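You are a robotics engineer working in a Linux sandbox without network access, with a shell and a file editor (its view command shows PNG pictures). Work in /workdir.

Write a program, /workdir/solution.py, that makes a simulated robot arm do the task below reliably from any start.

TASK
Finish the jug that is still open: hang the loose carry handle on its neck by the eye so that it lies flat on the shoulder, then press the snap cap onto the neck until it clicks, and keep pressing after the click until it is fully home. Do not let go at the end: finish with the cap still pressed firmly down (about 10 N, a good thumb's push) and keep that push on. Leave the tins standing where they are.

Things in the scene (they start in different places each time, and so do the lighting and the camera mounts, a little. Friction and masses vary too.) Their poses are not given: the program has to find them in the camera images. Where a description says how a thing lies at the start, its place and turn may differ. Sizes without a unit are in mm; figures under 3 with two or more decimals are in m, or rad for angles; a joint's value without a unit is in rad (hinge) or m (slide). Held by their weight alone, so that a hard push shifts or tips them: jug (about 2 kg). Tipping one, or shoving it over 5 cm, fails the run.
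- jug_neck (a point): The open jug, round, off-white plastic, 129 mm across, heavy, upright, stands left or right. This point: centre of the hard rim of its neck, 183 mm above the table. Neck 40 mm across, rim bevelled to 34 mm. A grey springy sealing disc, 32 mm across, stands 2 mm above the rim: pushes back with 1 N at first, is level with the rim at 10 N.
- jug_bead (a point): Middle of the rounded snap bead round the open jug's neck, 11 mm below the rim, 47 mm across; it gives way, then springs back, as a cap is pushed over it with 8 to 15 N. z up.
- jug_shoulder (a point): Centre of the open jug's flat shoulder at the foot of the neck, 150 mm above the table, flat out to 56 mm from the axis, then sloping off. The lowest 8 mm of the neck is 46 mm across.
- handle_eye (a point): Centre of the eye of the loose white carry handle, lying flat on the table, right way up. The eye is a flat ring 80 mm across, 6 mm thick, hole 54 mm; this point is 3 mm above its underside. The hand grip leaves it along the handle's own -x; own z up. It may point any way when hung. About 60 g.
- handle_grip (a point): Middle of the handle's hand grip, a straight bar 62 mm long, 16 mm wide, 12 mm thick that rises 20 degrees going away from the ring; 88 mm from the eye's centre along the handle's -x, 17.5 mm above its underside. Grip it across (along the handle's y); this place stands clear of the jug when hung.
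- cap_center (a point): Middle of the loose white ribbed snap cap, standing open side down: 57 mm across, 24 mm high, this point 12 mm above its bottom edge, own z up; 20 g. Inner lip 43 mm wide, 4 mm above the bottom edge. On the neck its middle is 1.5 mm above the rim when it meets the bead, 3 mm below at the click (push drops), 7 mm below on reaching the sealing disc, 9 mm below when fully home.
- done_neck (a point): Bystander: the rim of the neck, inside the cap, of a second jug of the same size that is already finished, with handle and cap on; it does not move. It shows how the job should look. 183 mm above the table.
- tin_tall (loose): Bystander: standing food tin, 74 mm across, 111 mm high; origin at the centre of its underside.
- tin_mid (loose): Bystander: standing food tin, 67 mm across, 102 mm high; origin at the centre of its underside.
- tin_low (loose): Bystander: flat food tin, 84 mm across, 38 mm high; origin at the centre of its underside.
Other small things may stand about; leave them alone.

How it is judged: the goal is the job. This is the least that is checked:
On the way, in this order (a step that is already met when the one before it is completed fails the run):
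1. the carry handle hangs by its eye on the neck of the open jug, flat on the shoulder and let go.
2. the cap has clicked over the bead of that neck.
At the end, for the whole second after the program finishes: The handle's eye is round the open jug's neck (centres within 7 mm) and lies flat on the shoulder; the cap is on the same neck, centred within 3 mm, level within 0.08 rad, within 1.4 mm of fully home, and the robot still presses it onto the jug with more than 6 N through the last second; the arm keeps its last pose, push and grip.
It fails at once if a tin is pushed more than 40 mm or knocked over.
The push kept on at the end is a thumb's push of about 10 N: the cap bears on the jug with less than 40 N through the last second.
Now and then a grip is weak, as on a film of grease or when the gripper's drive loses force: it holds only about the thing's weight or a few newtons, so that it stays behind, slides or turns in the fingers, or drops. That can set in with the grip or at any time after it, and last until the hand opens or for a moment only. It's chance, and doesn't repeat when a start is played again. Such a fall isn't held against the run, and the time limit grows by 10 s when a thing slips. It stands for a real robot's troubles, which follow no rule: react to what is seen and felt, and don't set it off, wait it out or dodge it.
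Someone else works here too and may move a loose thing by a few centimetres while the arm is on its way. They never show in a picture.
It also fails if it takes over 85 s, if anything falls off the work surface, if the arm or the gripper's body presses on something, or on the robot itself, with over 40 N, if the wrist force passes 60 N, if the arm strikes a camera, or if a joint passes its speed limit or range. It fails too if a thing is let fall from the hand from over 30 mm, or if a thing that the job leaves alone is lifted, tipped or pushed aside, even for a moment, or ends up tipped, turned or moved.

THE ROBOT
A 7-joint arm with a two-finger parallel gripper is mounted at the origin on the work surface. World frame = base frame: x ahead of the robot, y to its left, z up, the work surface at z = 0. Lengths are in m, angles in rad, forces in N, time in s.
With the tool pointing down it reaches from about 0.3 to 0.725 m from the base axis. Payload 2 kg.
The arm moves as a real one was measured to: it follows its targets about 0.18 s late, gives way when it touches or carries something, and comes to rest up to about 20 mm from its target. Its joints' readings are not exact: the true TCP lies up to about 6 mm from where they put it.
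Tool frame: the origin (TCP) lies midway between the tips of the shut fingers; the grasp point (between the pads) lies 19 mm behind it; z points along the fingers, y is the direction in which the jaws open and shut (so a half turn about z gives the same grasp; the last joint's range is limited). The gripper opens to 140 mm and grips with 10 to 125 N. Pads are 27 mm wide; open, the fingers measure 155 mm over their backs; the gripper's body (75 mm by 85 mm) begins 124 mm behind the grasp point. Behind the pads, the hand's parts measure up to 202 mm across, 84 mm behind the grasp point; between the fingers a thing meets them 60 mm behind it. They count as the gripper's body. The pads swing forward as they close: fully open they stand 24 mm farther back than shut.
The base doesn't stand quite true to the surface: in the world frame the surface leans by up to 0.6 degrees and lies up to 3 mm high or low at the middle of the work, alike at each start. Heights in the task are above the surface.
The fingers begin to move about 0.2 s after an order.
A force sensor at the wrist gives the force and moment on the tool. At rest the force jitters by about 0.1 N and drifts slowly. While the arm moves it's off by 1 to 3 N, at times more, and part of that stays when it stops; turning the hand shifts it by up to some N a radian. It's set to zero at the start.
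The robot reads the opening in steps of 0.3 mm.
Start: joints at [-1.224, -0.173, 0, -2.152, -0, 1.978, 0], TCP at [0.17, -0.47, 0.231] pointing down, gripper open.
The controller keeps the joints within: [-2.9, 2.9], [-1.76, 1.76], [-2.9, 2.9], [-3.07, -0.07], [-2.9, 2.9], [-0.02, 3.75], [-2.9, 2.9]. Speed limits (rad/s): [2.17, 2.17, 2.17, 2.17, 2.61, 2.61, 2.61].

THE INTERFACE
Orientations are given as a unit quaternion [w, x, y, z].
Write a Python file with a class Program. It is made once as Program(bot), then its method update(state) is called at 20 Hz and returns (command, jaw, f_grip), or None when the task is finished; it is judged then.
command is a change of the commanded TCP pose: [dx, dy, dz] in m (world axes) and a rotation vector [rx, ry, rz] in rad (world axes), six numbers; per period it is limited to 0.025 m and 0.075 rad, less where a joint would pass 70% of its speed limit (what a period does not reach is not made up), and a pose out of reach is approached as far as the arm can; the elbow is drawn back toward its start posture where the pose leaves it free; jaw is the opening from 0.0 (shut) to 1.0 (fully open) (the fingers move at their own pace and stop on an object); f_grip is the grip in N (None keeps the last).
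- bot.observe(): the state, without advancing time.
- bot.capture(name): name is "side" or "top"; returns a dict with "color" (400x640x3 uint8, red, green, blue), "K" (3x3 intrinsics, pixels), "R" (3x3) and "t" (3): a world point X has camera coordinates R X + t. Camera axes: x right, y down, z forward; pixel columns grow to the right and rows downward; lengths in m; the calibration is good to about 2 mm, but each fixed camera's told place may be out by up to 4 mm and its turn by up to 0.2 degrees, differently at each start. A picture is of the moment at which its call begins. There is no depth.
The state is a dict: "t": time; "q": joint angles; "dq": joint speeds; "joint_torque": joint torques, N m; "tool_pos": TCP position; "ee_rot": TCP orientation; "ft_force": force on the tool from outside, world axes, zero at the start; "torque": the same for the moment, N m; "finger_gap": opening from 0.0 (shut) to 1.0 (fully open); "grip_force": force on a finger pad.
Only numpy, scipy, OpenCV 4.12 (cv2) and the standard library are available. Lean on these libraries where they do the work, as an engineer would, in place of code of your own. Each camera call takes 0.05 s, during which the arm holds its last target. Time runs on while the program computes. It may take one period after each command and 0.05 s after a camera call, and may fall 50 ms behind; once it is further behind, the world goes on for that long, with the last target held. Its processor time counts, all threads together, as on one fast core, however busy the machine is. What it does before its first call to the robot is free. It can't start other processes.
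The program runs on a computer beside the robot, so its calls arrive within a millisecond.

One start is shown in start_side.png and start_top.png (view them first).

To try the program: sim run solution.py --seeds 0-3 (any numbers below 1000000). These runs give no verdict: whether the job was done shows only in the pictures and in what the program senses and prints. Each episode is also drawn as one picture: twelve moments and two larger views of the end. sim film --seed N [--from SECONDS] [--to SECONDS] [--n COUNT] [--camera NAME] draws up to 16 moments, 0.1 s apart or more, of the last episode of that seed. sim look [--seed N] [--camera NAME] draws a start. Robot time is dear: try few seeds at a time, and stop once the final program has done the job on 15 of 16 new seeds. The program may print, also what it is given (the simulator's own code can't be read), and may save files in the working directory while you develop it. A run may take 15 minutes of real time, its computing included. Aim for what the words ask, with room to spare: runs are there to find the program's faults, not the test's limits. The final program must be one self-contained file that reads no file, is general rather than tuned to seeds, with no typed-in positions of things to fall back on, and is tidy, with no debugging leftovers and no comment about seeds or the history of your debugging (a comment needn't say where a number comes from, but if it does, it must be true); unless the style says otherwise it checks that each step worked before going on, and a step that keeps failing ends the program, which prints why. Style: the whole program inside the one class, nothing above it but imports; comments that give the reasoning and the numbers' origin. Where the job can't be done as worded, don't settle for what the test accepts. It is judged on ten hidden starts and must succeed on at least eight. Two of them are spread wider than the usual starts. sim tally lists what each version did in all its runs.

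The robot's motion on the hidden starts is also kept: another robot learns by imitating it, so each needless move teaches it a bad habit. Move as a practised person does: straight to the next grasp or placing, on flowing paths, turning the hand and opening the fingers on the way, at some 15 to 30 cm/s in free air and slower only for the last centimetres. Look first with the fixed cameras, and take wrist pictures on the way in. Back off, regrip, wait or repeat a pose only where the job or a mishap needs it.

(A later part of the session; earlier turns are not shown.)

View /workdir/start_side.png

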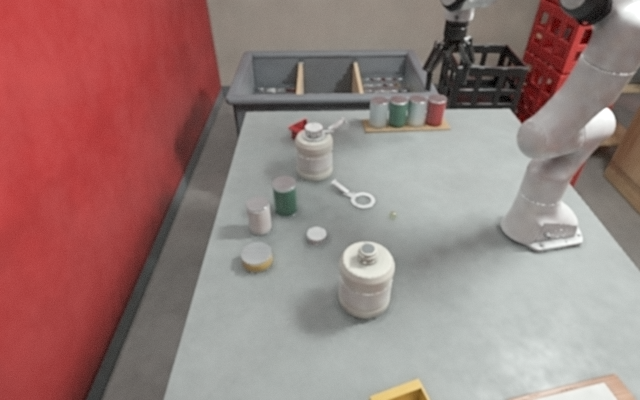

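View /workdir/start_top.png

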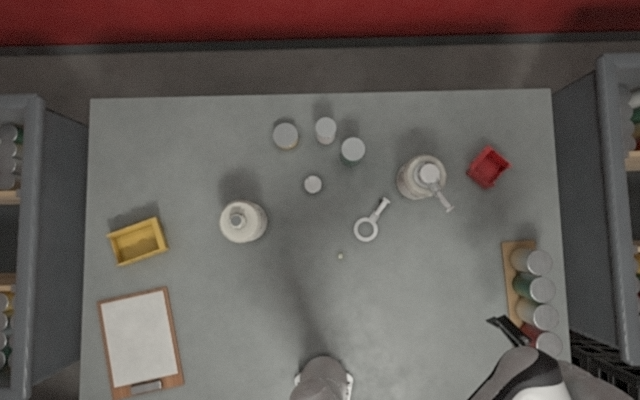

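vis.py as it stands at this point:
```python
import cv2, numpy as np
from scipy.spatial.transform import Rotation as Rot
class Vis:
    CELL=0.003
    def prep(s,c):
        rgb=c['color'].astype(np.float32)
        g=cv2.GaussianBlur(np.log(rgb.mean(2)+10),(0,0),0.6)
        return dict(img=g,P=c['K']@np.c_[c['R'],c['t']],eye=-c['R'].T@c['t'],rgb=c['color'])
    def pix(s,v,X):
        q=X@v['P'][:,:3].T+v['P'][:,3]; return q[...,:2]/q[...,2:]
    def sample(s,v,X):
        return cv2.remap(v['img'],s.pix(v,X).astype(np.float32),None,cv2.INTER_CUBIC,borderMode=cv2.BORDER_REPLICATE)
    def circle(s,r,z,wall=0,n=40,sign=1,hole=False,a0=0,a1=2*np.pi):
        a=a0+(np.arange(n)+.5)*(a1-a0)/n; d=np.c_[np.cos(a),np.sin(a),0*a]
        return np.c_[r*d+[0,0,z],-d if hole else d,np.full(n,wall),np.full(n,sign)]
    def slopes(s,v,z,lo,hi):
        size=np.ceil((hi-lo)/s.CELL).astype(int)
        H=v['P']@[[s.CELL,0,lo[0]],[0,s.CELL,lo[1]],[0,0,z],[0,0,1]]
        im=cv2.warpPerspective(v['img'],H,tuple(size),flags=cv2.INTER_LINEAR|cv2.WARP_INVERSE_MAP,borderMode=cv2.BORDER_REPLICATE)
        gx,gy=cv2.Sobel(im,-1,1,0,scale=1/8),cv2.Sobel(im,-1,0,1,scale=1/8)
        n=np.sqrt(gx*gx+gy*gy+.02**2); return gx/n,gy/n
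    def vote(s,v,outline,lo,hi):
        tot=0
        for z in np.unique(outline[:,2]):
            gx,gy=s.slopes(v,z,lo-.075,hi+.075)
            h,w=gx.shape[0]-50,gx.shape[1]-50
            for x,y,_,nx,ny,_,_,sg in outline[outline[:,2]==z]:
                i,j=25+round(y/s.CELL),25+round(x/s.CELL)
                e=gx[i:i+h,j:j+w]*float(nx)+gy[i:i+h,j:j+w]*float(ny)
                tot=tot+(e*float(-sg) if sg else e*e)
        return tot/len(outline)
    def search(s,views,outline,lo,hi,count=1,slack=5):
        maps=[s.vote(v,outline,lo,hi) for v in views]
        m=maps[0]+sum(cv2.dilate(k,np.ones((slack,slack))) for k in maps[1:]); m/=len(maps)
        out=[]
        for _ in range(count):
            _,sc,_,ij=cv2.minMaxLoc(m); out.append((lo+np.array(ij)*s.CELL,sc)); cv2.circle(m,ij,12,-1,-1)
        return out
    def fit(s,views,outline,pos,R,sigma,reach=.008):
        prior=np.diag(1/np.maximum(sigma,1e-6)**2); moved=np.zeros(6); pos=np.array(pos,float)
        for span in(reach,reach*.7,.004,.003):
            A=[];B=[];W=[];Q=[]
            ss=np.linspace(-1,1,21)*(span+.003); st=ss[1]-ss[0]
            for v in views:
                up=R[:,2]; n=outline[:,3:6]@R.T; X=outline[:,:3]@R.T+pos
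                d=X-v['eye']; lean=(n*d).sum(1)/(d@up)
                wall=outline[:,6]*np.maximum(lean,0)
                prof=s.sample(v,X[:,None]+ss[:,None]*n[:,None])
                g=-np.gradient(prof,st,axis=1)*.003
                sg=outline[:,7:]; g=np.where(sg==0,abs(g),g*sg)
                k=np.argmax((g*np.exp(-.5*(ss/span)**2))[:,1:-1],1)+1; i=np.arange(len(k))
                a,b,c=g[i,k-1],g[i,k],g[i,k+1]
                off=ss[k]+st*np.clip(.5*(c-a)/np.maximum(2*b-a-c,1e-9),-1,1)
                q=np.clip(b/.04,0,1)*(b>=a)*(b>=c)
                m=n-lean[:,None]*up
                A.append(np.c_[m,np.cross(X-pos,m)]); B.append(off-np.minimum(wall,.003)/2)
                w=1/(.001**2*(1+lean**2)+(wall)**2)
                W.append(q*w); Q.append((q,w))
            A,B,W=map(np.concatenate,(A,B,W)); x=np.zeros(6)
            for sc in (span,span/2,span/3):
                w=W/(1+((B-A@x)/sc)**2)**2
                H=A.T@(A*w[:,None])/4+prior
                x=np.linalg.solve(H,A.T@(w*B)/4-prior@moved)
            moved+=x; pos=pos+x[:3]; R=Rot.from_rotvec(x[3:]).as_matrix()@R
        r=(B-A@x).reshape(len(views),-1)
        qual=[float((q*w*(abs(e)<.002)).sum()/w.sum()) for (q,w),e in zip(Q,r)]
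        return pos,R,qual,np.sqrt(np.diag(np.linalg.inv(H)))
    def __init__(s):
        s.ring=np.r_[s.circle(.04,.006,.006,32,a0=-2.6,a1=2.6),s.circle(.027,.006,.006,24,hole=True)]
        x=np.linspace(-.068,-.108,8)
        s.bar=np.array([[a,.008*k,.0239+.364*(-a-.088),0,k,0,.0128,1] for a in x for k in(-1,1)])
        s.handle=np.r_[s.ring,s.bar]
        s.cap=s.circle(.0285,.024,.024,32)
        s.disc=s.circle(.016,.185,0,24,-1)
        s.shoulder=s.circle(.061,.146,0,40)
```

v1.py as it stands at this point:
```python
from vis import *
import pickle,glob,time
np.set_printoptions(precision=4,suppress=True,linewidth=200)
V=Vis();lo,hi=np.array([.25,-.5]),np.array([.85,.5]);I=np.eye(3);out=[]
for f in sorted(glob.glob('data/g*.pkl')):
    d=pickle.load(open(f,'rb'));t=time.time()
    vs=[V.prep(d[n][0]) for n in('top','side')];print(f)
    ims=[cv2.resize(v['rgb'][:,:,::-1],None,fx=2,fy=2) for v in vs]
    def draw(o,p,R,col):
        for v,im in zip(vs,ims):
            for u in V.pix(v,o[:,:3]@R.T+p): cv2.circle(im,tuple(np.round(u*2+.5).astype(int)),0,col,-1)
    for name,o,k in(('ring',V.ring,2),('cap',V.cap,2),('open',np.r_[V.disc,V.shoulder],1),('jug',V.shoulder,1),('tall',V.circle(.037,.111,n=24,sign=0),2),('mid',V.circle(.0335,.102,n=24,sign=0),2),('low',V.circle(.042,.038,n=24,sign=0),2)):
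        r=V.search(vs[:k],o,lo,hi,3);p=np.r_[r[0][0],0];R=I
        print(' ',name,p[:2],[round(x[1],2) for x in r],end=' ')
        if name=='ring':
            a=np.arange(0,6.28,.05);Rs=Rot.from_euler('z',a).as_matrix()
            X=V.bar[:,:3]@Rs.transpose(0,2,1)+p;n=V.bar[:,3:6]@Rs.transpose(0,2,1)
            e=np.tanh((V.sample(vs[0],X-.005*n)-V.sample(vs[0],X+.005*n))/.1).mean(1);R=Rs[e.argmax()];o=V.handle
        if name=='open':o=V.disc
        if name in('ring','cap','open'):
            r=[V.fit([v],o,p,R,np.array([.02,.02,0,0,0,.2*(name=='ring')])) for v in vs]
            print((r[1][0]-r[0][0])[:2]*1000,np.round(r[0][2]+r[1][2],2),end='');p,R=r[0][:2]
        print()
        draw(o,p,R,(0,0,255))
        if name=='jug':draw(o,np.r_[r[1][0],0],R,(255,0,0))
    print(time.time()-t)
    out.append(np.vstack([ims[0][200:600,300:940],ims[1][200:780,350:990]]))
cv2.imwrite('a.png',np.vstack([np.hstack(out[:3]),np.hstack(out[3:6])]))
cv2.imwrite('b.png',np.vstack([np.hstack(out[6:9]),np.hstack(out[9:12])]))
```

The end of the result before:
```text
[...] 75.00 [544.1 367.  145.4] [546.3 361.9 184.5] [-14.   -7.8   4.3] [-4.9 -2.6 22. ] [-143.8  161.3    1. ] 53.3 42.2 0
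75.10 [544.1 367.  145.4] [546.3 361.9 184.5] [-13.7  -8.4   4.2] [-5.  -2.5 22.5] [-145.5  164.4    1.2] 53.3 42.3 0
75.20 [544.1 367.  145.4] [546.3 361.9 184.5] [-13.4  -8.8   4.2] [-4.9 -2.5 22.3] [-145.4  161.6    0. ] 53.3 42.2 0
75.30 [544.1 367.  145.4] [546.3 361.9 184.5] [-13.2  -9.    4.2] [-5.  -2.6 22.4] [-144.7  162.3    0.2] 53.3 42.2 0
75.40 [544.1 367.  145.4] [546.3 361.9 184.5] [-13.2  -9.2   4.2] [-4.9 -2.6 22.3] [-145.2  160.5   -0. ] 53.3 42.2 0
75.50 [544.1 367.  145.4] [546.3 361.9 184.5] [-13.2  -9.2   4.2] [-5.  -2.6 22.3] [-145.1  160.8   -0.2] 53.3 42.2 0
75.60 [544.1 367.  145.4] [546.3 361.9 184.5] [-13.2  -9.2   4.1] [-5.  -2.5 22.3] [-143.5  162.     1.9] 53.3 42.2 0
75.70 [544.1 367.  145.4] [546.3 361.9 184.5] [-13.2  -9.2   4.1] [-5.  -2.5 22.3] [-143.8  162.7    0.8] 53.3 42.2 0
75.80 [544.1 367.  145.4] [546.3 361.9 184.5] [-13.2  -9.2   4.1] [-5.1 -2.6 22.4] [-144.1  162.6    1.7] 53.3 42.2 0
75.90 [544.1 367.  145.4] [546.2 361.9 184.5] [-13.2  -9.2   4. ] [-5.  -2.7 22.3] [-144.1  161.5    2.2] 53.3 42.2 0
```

```bash
cd /workdir; cat > kin.py <<'E'
import numpy as np
DH=[(0,.333,0),(0,0,-1),(0,.316,1),(.0825,0,1),(-.0825,.384,-1),(0,0,1),(.088,0,1)]
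def fk(q):
    T=np.eye(4);out=[]
    for (a,d,k),th in zip(DH,q):
        ca,sa=(1,0) if k==0 else (0,k);c,s=np.cos(th),np.sin(th)
        T=T@np.array([[c,-s,0,a],[s*ca,c*ca,-sa,-sa*d],[s*sa,c*sa,ca,ca*d],[0,0,0,1]]);out.append(T)
    return np.array(out)
def jac(q,p):
    F=fk(q);z=F[:,:3,2];return np.r_[np.cross(z,p-F[:,:3,3]).T,z.T]
E
cat > v4.py <<'E'
import pickle
from kin import *
from scipy.spatial.transform import Rotation as Rot
np.set_printoptions(precision=4,suppress=True,linewidth=200)
for k in(0,1):
    log,pics,info=pickle.load(open('data/e1_%d.pkl'%k,'rb'))
    for i in(0,300,700):
        st=log[i][0];T=fk(st['q'])[-1];print(st['q'],T[:3,:3].T@(st['tool_pos']-T[:3,3]),(Rot.from_matrix(T[:3,:3]).inv()*Rot.from_quat(st['ee_rot'],scalar_first=True)).as_rotvec())
    A=[];B=[];sg=np.zeros(7);rows=[]
    for i in range(2,len(log)-1):
        st=log[i][0];_,c,yaw,_=log[i-1]
        if abs(st['ft_force'][2])>1.5 or (k==0 and 14.5<st['t']<18.5):continue
        R=Rot.from_euler('z',yaw)*Rot.from_euler('x',np.pi)
        e=np.r_[c-st['tool_pos'],(R*Rot.from_quat(st['ee_rot'],scalar_first=True).inv()).as_rotvec()]
        J=jac(st['q'],st['tool_pos']);dq=(log[i+1][0]['q']-log[i-1][0]['q'])/(log[i+1][0]['t']-log[i-1][0]['t'])
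        idx=[0,1,3,4,5,6];ej=np.linalg.solve(J[:,idx],e);rows.append(np.r_[ej,np.linalg.solve(J[:,idx],J@dq),dq[2],st['q'][2]])
    rows=np.array(rows);print('q3',rows[:,-1].min(),rows[:,-1].max())
    for n,j in enumerate(idx):
        e,v=rows[:,n],rows[:,6+n];m=abs(v)>.004
        X=np.c_[v,np.sign(v),v*0+1][m];x=np.linalg.lstsq(X,e[m],rcond=None)[0];print('j',j+1,x,np.std(e[m]-X@x),m.sum(),[round(float(np.median((e*np.sign(v)-x[0]*abs(v)-x[2]*np.sign(v))[(abs(v)>a)&(abs(v)<b)]))*1000,1) for a,b in((.002,.006),(.006,.02),(.02,.06),(.06,.2))])
E
python3 v4.py 2>&1 | grep -v -i warn
```

```text
[-1.224  -0.1691  0.     -2.1508  0.      1.9784 -0.    ] [ 0.     -0.      0.3509] [ 0.  0. -0.]
[-0.4273  0.2787  0.0183 -2.2296  0.0122  2.4901 -1.001 ] [ 0.     -0.      0.3509] [ 0.  0. -0.]
[-0.6242  0.1655 -0.0276 -1.7943  0.0122  1.9722 -0.6421] [ 0.     -0.      0.3509] [0. 0. 0.]
q3 -0.2023527248143688 0.275390793216622
j 1 [0.17   0.0016 0.002 ] 0.010719366430910123 392 [1.0, 0.6, 0.4, 2.4]
j 2 [ 0.1875  0.0135 -0.0098] 0.017749486704775302 423 [15.6, 10.1, 13.8, 16.2]
j 4 [ 0.2126  0.0188 -0.0052] 0.01699995665622604 444 [23.1, 20.8, 17.8, 16.9]
j 5 [ 0.2784  0.0016 -0.0027] 0.010606853850162343 272 [-0.6, 4.9, -7.3, 5.8]
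j 6 [ 0.1592  0.0285 -0.0026] 0.011369835897824353 329 [28.6, 28.2, 28.4, 29.4]
j 7 [0.2005 0.0103 0.0091] 0.015139004178042852 339 [7.5, 12.4, 15.8, 10.9]
[-1.224  -0.1691  0.     -2.1508 -0.      1.9785  0.    ] [-0.     -0.      0.3509] [0. 0. 0.]
[-0.2407  0.1425  0.0167 -2.3915  0.0197  2.5311 -0.7883] [ 0.     -0.      0.3509] [ 0.  0. -0.]
[ 0.6489  0.0889  0.0335 -1.9001 -0.0034  2.0052  0.6631] [-0.     -0.      0.3509] [ 0. -0. -0.]
q3 -0.21486993564655293 0.37676857374422246
j 1 [0.1706 0.0014 0.0012] 0.010934091487508393 395 [0.2, -0.7, -1.8, -8.1]
j 2 [ 0.1998  0.0133 -0.0114] 0.016607304148705423 563 [19.4, 8.8, 6.2, 17.1]
j 4 [ 0.2045  0.017  -0.0034] 0.013349200737427274 526 [20.1, 12.8, 13.7, 15.5]
j 5 [ 0.2017  0.0024 -0.002 ] 0.012105529650820837 307 [3.1, 1.0, 7.3, 11.1]
j 6 [ 0.1683  0.0267 -0.0029] 0.011135093799345028 418 [25.4, 26.2, 29.9, 28.7]
j 7 [0.1952 0.0103 0.0044] 0.01565952784480575 359 [6.1, 8.7, 14.7, 15.5]
```

```bash
cd /workdir; cat > v5.py <<'E'
import pickle
from kin import *
from scipy.spatial.transform import Rotation as Rot
np.set_printoptions(precision=4,suppress=True,linewidth=200)
q0=np.array([-1.224,-.173,0,-2.152,0,1.978,0])
def pose(q):
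    T=fk(q)[-1];return T[:3,3]+T[:3,2]*.3509,T[:3,:3]
for k in(0,1):
    log,pics,info=pickle.load(open('data/e1_%d.pkl'%k,'rb'))
    Q=np.array([l[0]['q'] for l in log]);t=np.array([l[0]['t'] for l in log]);V=np.gradient(Q,t,axis=0);ok=np.array([abs(l[0]['ft_force'][2])<1.6 for l in log])
    print(Q[:200:10,2],Q[200::50,2])
    for g,w in((0,1),(.02,1),(.02,0),(.05,0),(.1,0),(.2,0)):
        q=Q[0].copy();QT=[]
        for st,c,yaw,_ in log:
            QT.append(q.copy())
            R=Rot.from_euler('z',yaw)*Rot.from_euler('x',np.pi)
            for it in range(3):
                p,M=pose(q);J=jac(q,p);Ji=np.linalg.pinv(J)
                q=q+Ji@np.r_[c-p,(R*Rot.from_matrix(M).inv()).as_rotvec()]
                if it==0:q=q+(np.eye(7)-Ji@J)@((q0-q)*(1 if w else np.eye(7)[2]))*g*(1 if w else 3)
        E=np.array(QT)-Q;print(g,w,np.array(QT)[:200:20,2])
        r=[]
        for j in range(7):
            m=ok&(abs(V[:,j])>.006);X=np.c_[V[:,j],np.sign(V[:,j]),t*0+1][m];x=np.linalg.lstsq(X,E[m,j],rcond=None)[0];r.append(np.r_[x,np.std(E[m,j]-X@x)])
        print(np.array(r).T)
E
python3 v5.py
```

```text
[0.     0.0019 0.0588 0.1565 0.2277 0.2358 0.2053 0.1736 0.144  0.1226 0.1025 0.0913 0.0805 0.0696 0.0595 0.0508 0.0449 0.0397 0.0365 0.033 ] [ 0.0303  0.021   0.0183  0.0166  0.0142  0.0142  0.0023 -0.0329 -0.0674 -0.0407 -0.0276 -0.0169 -0.0169 -0.0169 -0.0169 -0.0169  0.1997  0.0794  0.0381  0.0244  0.0203 -0.1647 -0.0681 -0.0359
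 -0.0252]
0 1 [0.     0.1009 0.3124 0.3334 0.3304 0.3301 0.3368 0.3343 0.3345 0.3219]
[[ 0.6377  0.1949 -0.4117  0.2156 -0.6184  0.1587  0.172 ]
 [-0.0148  0.013   0.0038  0.0171  0.0484  0.0269  0.0119]
 [-0.3014  0.0026  0.3214 -0.0002 -0.0929 -0.0074  0.021 ]
 [ 0.0908  0.0208  0.1102  0.0169  0.0701  0.0156  0.0438]]
0.02 1 [0.     0.1005 0.3157 0.3534 0.3625 0.3701 0.3923 0.4084 0.4209 0.4155]
[[ 0.6265  0.1937 -0.3804  0.2158 -0.6413  0.161   0.1771]
 [-0.0114  0.0141 -0.0005  0.0169  0.0509  0.0252  0.0092]
 [-0.3388  0.0065  0.359   0.     -0.0941 -0.009   0.0229]
 [ 0.0913  0.0207  0.1058  0.0169  0.0696  0.0157  0.0467]]
0.02 0 [0.     0.0856 0.2018 0.1231 0.0653 0.0359 0.0221 0.0097 0.0053 0.0044]
[[ 0.1256  0.1845 -0.0008  0.2169  0.065   0.1618  0.1804]
 [ 0.0406  0.0134  0.0428  0.0171  0.0218  0.0283  0.0193]
 [ 0.0127 -0.0075 -0.0069 -0.0011 -0.0076 -0.0033  0.0059]
 [ 0.0166  0.018   0.0265  0.0168  0.0085  0.0126  0.0188]]
0.05 0 [ 0.      0.0678  0.1127  0.0295  0.0049  0.0011  0.0016 -0.0017 -0.0003  0.0012]
[[ 0.2026  0.183  -0.1379  0.2167 -0.1046  0.1619  0.1765]
 [ 0.0633  0.0134  0.0667  0.0171  0.0259  0.0282  0.0171]
 [ 0.0204 -0.0076 -0.0144 -0.0011 -0.0136 -0.0033  0.0077]
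 [ 0.0409  0.018   0.0619  0.0168  0.0173  0.0126  0.0218]]
0.1 0 [ 0.      0.0477  0.0513  0.0033 -0.0004  0.      0.0005 -0.0015 -0.      0.0009]
[[ 0.307   0.1823 -0.2661  0.2166 -0.2279  0.1619  0.1709]
 [ 0.0658  0.0134  0.0716  0.0171  0.0253  0.0282  0.0164]
 [ 0.0221 -0.0077 -0.0173 -0.0011 -0.016  -0.0033  0.0091]
 [ 0.0489  0.0179  0.0773  0.0167  0.0206  0.0125  0.024 ]]
0.2 0 [ 0.      0.0261  0.0173  0.0001 -0.0001  0.      0.0001 -0.0008  0.      0.0004]
[[ 0.3941  0.1821 -0.396   0.2166 -0.315   0.1619  0.1653]
 [ 0.0647  0.0134  0.074   0.0171  0.0246  0.0282  0.0165]
 [ 0.0225 -0.0077 -0.0188 -0.0011 -0.0176 -0.0032  0.0102]
 [ 0.0499  0.0179  0.0842  0.0167  0.0217  0.0125  0.0251]]
[0.     0.0024 0.0662 0.1824 0.2709 0.2808 0.241  0.2029 0.1688 0.143  0.1187 0.1063 0.0954 0.0819 0.0696 0.0586 0.0513 0.0448 0.0414 0.0371] [ 0.0333  0.021   0.0167  0.0148  0.0143  0.0104  0.3717  0.157   0.108   0.0494  0.0335  0.0196  0.0167  0.0154  0.0147  0.0141  0.014  -0.1301 -0.118  -0.0487 -0.0291 -0.023   0.0045  0.1003
  0.0447  0.025 ]
0 1 [0.     0.1133 0.3704 0.3966 0.3956 0.3954 0.4223 0.4193 0.4194 0.4166]
[[ 0.9835  0.0791 -1.1014  0.2121  3.5245  0.1727  0.1312]
 [ 0.0487  0.0394  0.0755  0.0155 -0.1653  0.0219  0.0137]
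 [-0.7071  0.0525  0.7219  0.0051 -0.1227 -0.0267  0.0242]
 [ 0.2536  0.0672  0.3075  0.0143  0.1326  0.0228  0.1032]]
0.02 1 [0.     0.1126 0.3666 0.4019 0.4088 0.4143 0.4521 0.4608 0.4696 0.476 ]
[[ 0.8666  0.1451 -0.4522  0.211   2.3455  0.1697  0.1275]
 [-0.0302  0.0278 -0.0094  0.0161 -0.0997  0.0254  0.0155]
 [-0.5483  0.0127  0.5576  0.0019 -0.0618 -0.012   0.0035]
 [ 0.1975  0.0364  0.2114  0.0135  0.0969  0.013   0.0767]]
0.02 0 [0.     0.0972 0.2505 0.1592 0.089  0.0509 0.0322 0.0147 0.0081 0.0064]
[[ 0.1223  0.1946  0.0237  0.2097 -0.0331  0.1666  0.1734]
 [ 0.0514  0.0131  0.0452  0.0166  0.0247  0.0286  0.0244]
 [ 0.0054 -0.0094 -0.0126 -0.0004 -0.003  -0.0028  0.005 ]
 [ 0.0231  0.0173  0.0306  0.0131  0.0075  0.0106  0.0178]]
0.05 0 [ 0.      0.0782  0.1468  0.0421  0.0085  0.0021  0.0019 -0.002  -0.0004  0.0015]
[[ 0.2335  0.1956 -0.0754  0.2096 -0.2564  0.1667  0.1781]
 [ 0.0798  0.0131  0.0685  0.0166  0.0322  0.0286  0.0191]
 [ 0.0123 -0.0091 -0.0297 -0.0005 -0.0084 -0.0028  0.0122]
 [ 0.0578  0.0176  0.0741  0.0131  0.016   0.0106  0.0217]]
0.1 0 [ 0.      0.0563  0.0696  0.0053 -0.0004  0.      0.0006 -0.0018 -0.0001  0.0011]
[[ 0.3653  0.1959 -0.2032  0.2096 -0.3851  0.1667  0.1832]
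 [ 0.0823  0.013   0.0729  0.0166  0.0325  0.0286  0.0141]
 [ 0.014  -0.009  -0.0363 -0.0005 -0.0122 -0.0028  0.0173]
 [ 0.0697  0.0178  0.0928  0.0131  0.0204  0.0106  0.025 ]]
0.2 0 [ 0.      0.0321  0.0237  0.0001 -0.0001  0.      0.0001 -0.001   0.      0.0005]
[[ 0.4713  0.1959 -0.3411  0.2096 -0.4931  0.1667  0.1872]
 [ 0.0804  0.013   0.0753  0.0166  0.0319  0.0286  0.0105]
 [ 0.0147 -0.0089 -0.0393 -0.0005 -0.0147 -0.0028  0.0209]
 [ 0.0724  0.0178  0.1013  0.0131  0.0226  0.0106  0.0273]]
```

```bash
cd /workdir; python3 - <<'E'
s=open('vis.py').read()
s=s.replace("np.log(rgb.mean(2)+10),(0,0),0.6)","rgb.mean(2),(0,0),0.5)")
s=s.replace("gx,gy=cv2.Sobel","im=np.log(im+10);gx,gy=cv2.Sobel")
a=s.index("    def fit");b=s.index("    def __init__")
s=s[:a]+'''    def fit(s,v,outline,pos,R,cov,reach=.008):
        prior=np.zeros((7,7));prior[:6,:6]=np.linalg.inv(cov);prior[6,6]=1/.001**2
        moved=np.zeros(7); pos=np.array(pos,float);sg=outline[:,7]
        for span in(reach,reach*.7,.005,.004):
            ss=np.linspace(-1,1,25)*(span+.003); st=ss[1]-ss[0]
            up=R[:,2]; n=outline[:,3:6]@R.T; X=outline[:,:3]@R.T+pos
            d=X-v['eye']; lean=(n*d).sum(1)/(d@up)
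            wall=outline[:,6]*np.maximum(lean,0)
            prof=s.sample(v,X[:,None]+ss[:,None]*n[:,None])
            g=-np.gradient(prof,st,axis=1)*.003*sg[:,None]/(prof.mean(1,keepdims=True)+10)
            peak=np.zeros_like(g,bool);peak[:,1:-1]=(g[:,1:-1]>=g[:,:-2])&(g[:,1:-1]>g[:,2:])
            k=np.argmax((peak*np.minimum(g,.08)*np.exp(-.5*(ss/span)**2))[:,1:-1],1)+1; i=np.arange(len(k))
            a,b,c=g[i,k-1],g[i,k],g[i,k+1]
            off=ss[k]+st*np.clip(.5*(c-a)/np.maximum(2*b-a-c,1e-9),-1,1)
            q=np.clip(b/.04,0,1)*peak[i,k]
            m=n-lean[:,None]*up
            A=np.c_[m,np.cross(X-pos,m),sg]; B=off-np.minimum(wall,.003)/2
            var=.001**2*(1+lean**2)+wall**2;x=np.zeros(7)
            for sc in (span,span/2,span/3):
                w=q/var/(1+(B-A@x)**2/(sc**2*(1+lean**2)))**2/4
                H=A.T@(A*w[:,None])+prior
                x=np.linalg.solve(H,A.T@(w*B)-prior@moved)
            moved[:6]+=x[:6]; pos=pos+x[:3]; R=Rot.from_rotvec(x[3:6]).as_matrix()@R
        qual=float(np.average(q*((B-A@x)**2<4*var),weights=1/var))
        return pos,R,qual,np.linalg.inv(H)[:6,:6],x[6]
'''+s[b:]
open('vis.py','w').write(s)
E
cat > v1.py <<'E'
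from vis import *
import pickle,glob,time
np.set_printoptions(precision=1,suppress=True,linewidth=200)
V=Vis();lo,hi=np.array([.25,-.5]),np.array([.85,.5]);I=np.eye(3);out=[]
C=lambda *a:np.diag(np.maximum(a,1e-6)**2)
for f in sorted(glob.glob('data/g*.pkl')):
    d=pickle.load(open(f,'rb'));t=time.time()
    vs=[V.prep(d[n][0]) for n in('top','side')];print(f[5:8],end=' ')
    for name,o,k in(('ring',V.ring,2),('cap',V.cap,2),('open',np.r_[V.disc,V.shoulder],1)):
        r=V.search(vs[:k],o,lo,hi,3);p=np.r_[r[0][0],0];R=I
        if name=='open':
            far=V.circle(.057,.149,0,24,a0=np.pi,a1=2*np.pi)
            r=V.fit(vs[0],V.disc,p,R,C(.02,.02,0,0,0,0));p=r[0];r2=V.fit(vs[0],V.shoulder,p,R,C(.02,.02,0,0,0,0));print('| y=%.2f topq %.2f sh'%(p[1],r[2]),(r2[0]-p)[:2]*1000,end='')
            p2=np.r_[V.search(vs[1:],np.r_[V.disc,far],p[:2]-.024,p[:2]+.024)[0][0],0]
            for o in(V.disc,far):
                r=V.fit(vs[1],o,p2,R,C(.02,.02,0,0,0,0),.006);print((r[0]-p)[:2]*1000,'%.2f %.1f'%(r[2],r[4]*1000),end=' ')
            for im,v in zip((0,),vs[1:]):
                u=V.pix(v,p2+[0,0,.15]);im=cv2.resize(cv2.getRectSubPix(np.ascontiguousarray(v['rgb'][:,:,::-1]),(75,75),tuple(u)),None,fx=6,fy=6,interpolation=cv2.INTER_CUBIC)
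                for w in V.pix(v,np.r_[V.disc,far][:,:3]+r[0]):cv2.circle(im,tuple(np.round((w-u+37.5)*6-.5).astype(int)),1,(0,0,255),-1)
                out.append(im)
        else:
            r=[V.fit(v,o,p,R,C(.02,.02,0,0,0,0),.01) for v in vs]
            print(name,'%.2f'%p[1],(r[1][0]-r[0][0])[:2]*1000,'%.2f %.2f'%(r[0][2],r[1][2]),end=' ')
    print()
cv2.imwrite('a.png',np.vstack([np.hstack(out[i:i+4]) for i in(0,4,8)]))
E
python3 v1.py
```

View /workdir/a.png

```text
g0_ ring -0.16 [ 1.5 -4.5] 0.98 0.96 cap 0.03 [ 2.  -4.5] 1.00 1.00 | y=-0.37 topq 0.90 sh [-1.6  5.3][ 1.8 -3.9] 0.51 0.1 [ 3.9 -1.9] 0.83 -0.1 
g10 ring -0.16 [-0.6  5.7] 0.97 1.00 cap 0.17 [-1.5  4.5] 1.00 1.00 | y=0.19 topq 0.96 sh [-3.1  1.9][-1.1  3.1] 0.99 0.7 [-1.4  3.6] 0.97 -0.0 
g11 ring -0.10 [ 6.4 -2.8] 0.96 1.00 cap 0.04 [ 8.8 -1.2] 1.00 1.00 | y=0.22 topq 0.92 sh [-2.9 -2.7][ 9.4 -3.9] 0.99 0.4 [ 6.7 -3.5] 1.00 0.1 
g1_ ring 0.20 [-5.6 -3.8] 0.98 0.97 cap 0.03 [-5.6 -0.2] 1.00 1.00 | y=0.36 topq 0.69 sh [-4.  3.][-7.8 -4.6] 1.00 0.3 [-9.1 -4.1] 1.00 -0.1 
g2_ ring -0.06 [2.9 3.6] 0.95 0.95 cap 0.05 [1.1 1.9] 1.00 1.00 | y=0.36 topq 0.88 sh [1.6 2.8][1.  0.4] 0.90 0.2 [1.9 1.5] 1.00 0.0 
g3_ ring -0.11 [2.8 4.4] 0.98 1.00 cap 0.16 [2.1 1.9] 1.00 1.00 | y=0.40 topq 0.85 sh [-2.2 -5.7][ 1.9 -2. ] 1.00 0.2 [-0.2 -2. ] 1.00 -0.1 
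g4_ ring 0.18 [-1.2  0. ] 0.97 0.93 cap 0.01 [-0.3 -0.5] 1.00 1.00 | y=-0.22 topq 1.00 sh [0.3 3.4][-2.2  1.5] 0.72 0.8 [-1.7 -1. ] 0.96 0.0 
g5_ ring 0.02 [ 0.6 -1.4] 0.98 1.00 cap -0.11 [ 1.4 -0.4] 1.00 1.00 | y=-0.29 topq 0.96 sh [0.1 4.3][1.9 0.8] 0.33 0.3 [3.9 1.7] 0.97 -0.2 
g6_ ring -0.01 [0.2 1.3] 0.99 1.00 cap 0.15 [0.7 0.5] 1.00 1.00 | y=0.36 topq 0.96 sh [-3.6 -2.9][2.2 0.1] 1.00 0.3 [0.9 0.1] 1.00 0.2 
g7_ ring -0.00 [ 2.5 -0.4] 0.96 0.96 cap -0.18 [1.5 1.9] 1.00 0.96 | y=-0.33 topq 1.00 sh [1.7 4.4][ 4.  -0.2] 0.48 0.3 [3.6 1.4] 0.98 0.1 
g8_ ring 0.15 [-4.2 -6.9] 0.97 0.93 cap -0.17 [-1.6 -2.5] 1.00 1.00 | y=0.42 topq 1.00 sh [ 0.1 -5. ][-3.6 -6.5] 1.00 0.5 [-4.4 -6.9] 1.00 0.1 
g9_ ring -0.12 [-2.4  5.7] 0.97 0.95 cap 0.02 [-2.5  6.4] 1.00 1.00 | y=-0.21 topq 1.00 sh [-2.6  2.2][-3. 13.] 0.30 0.3 [-2.8 15.1] 0.97 0.3
```

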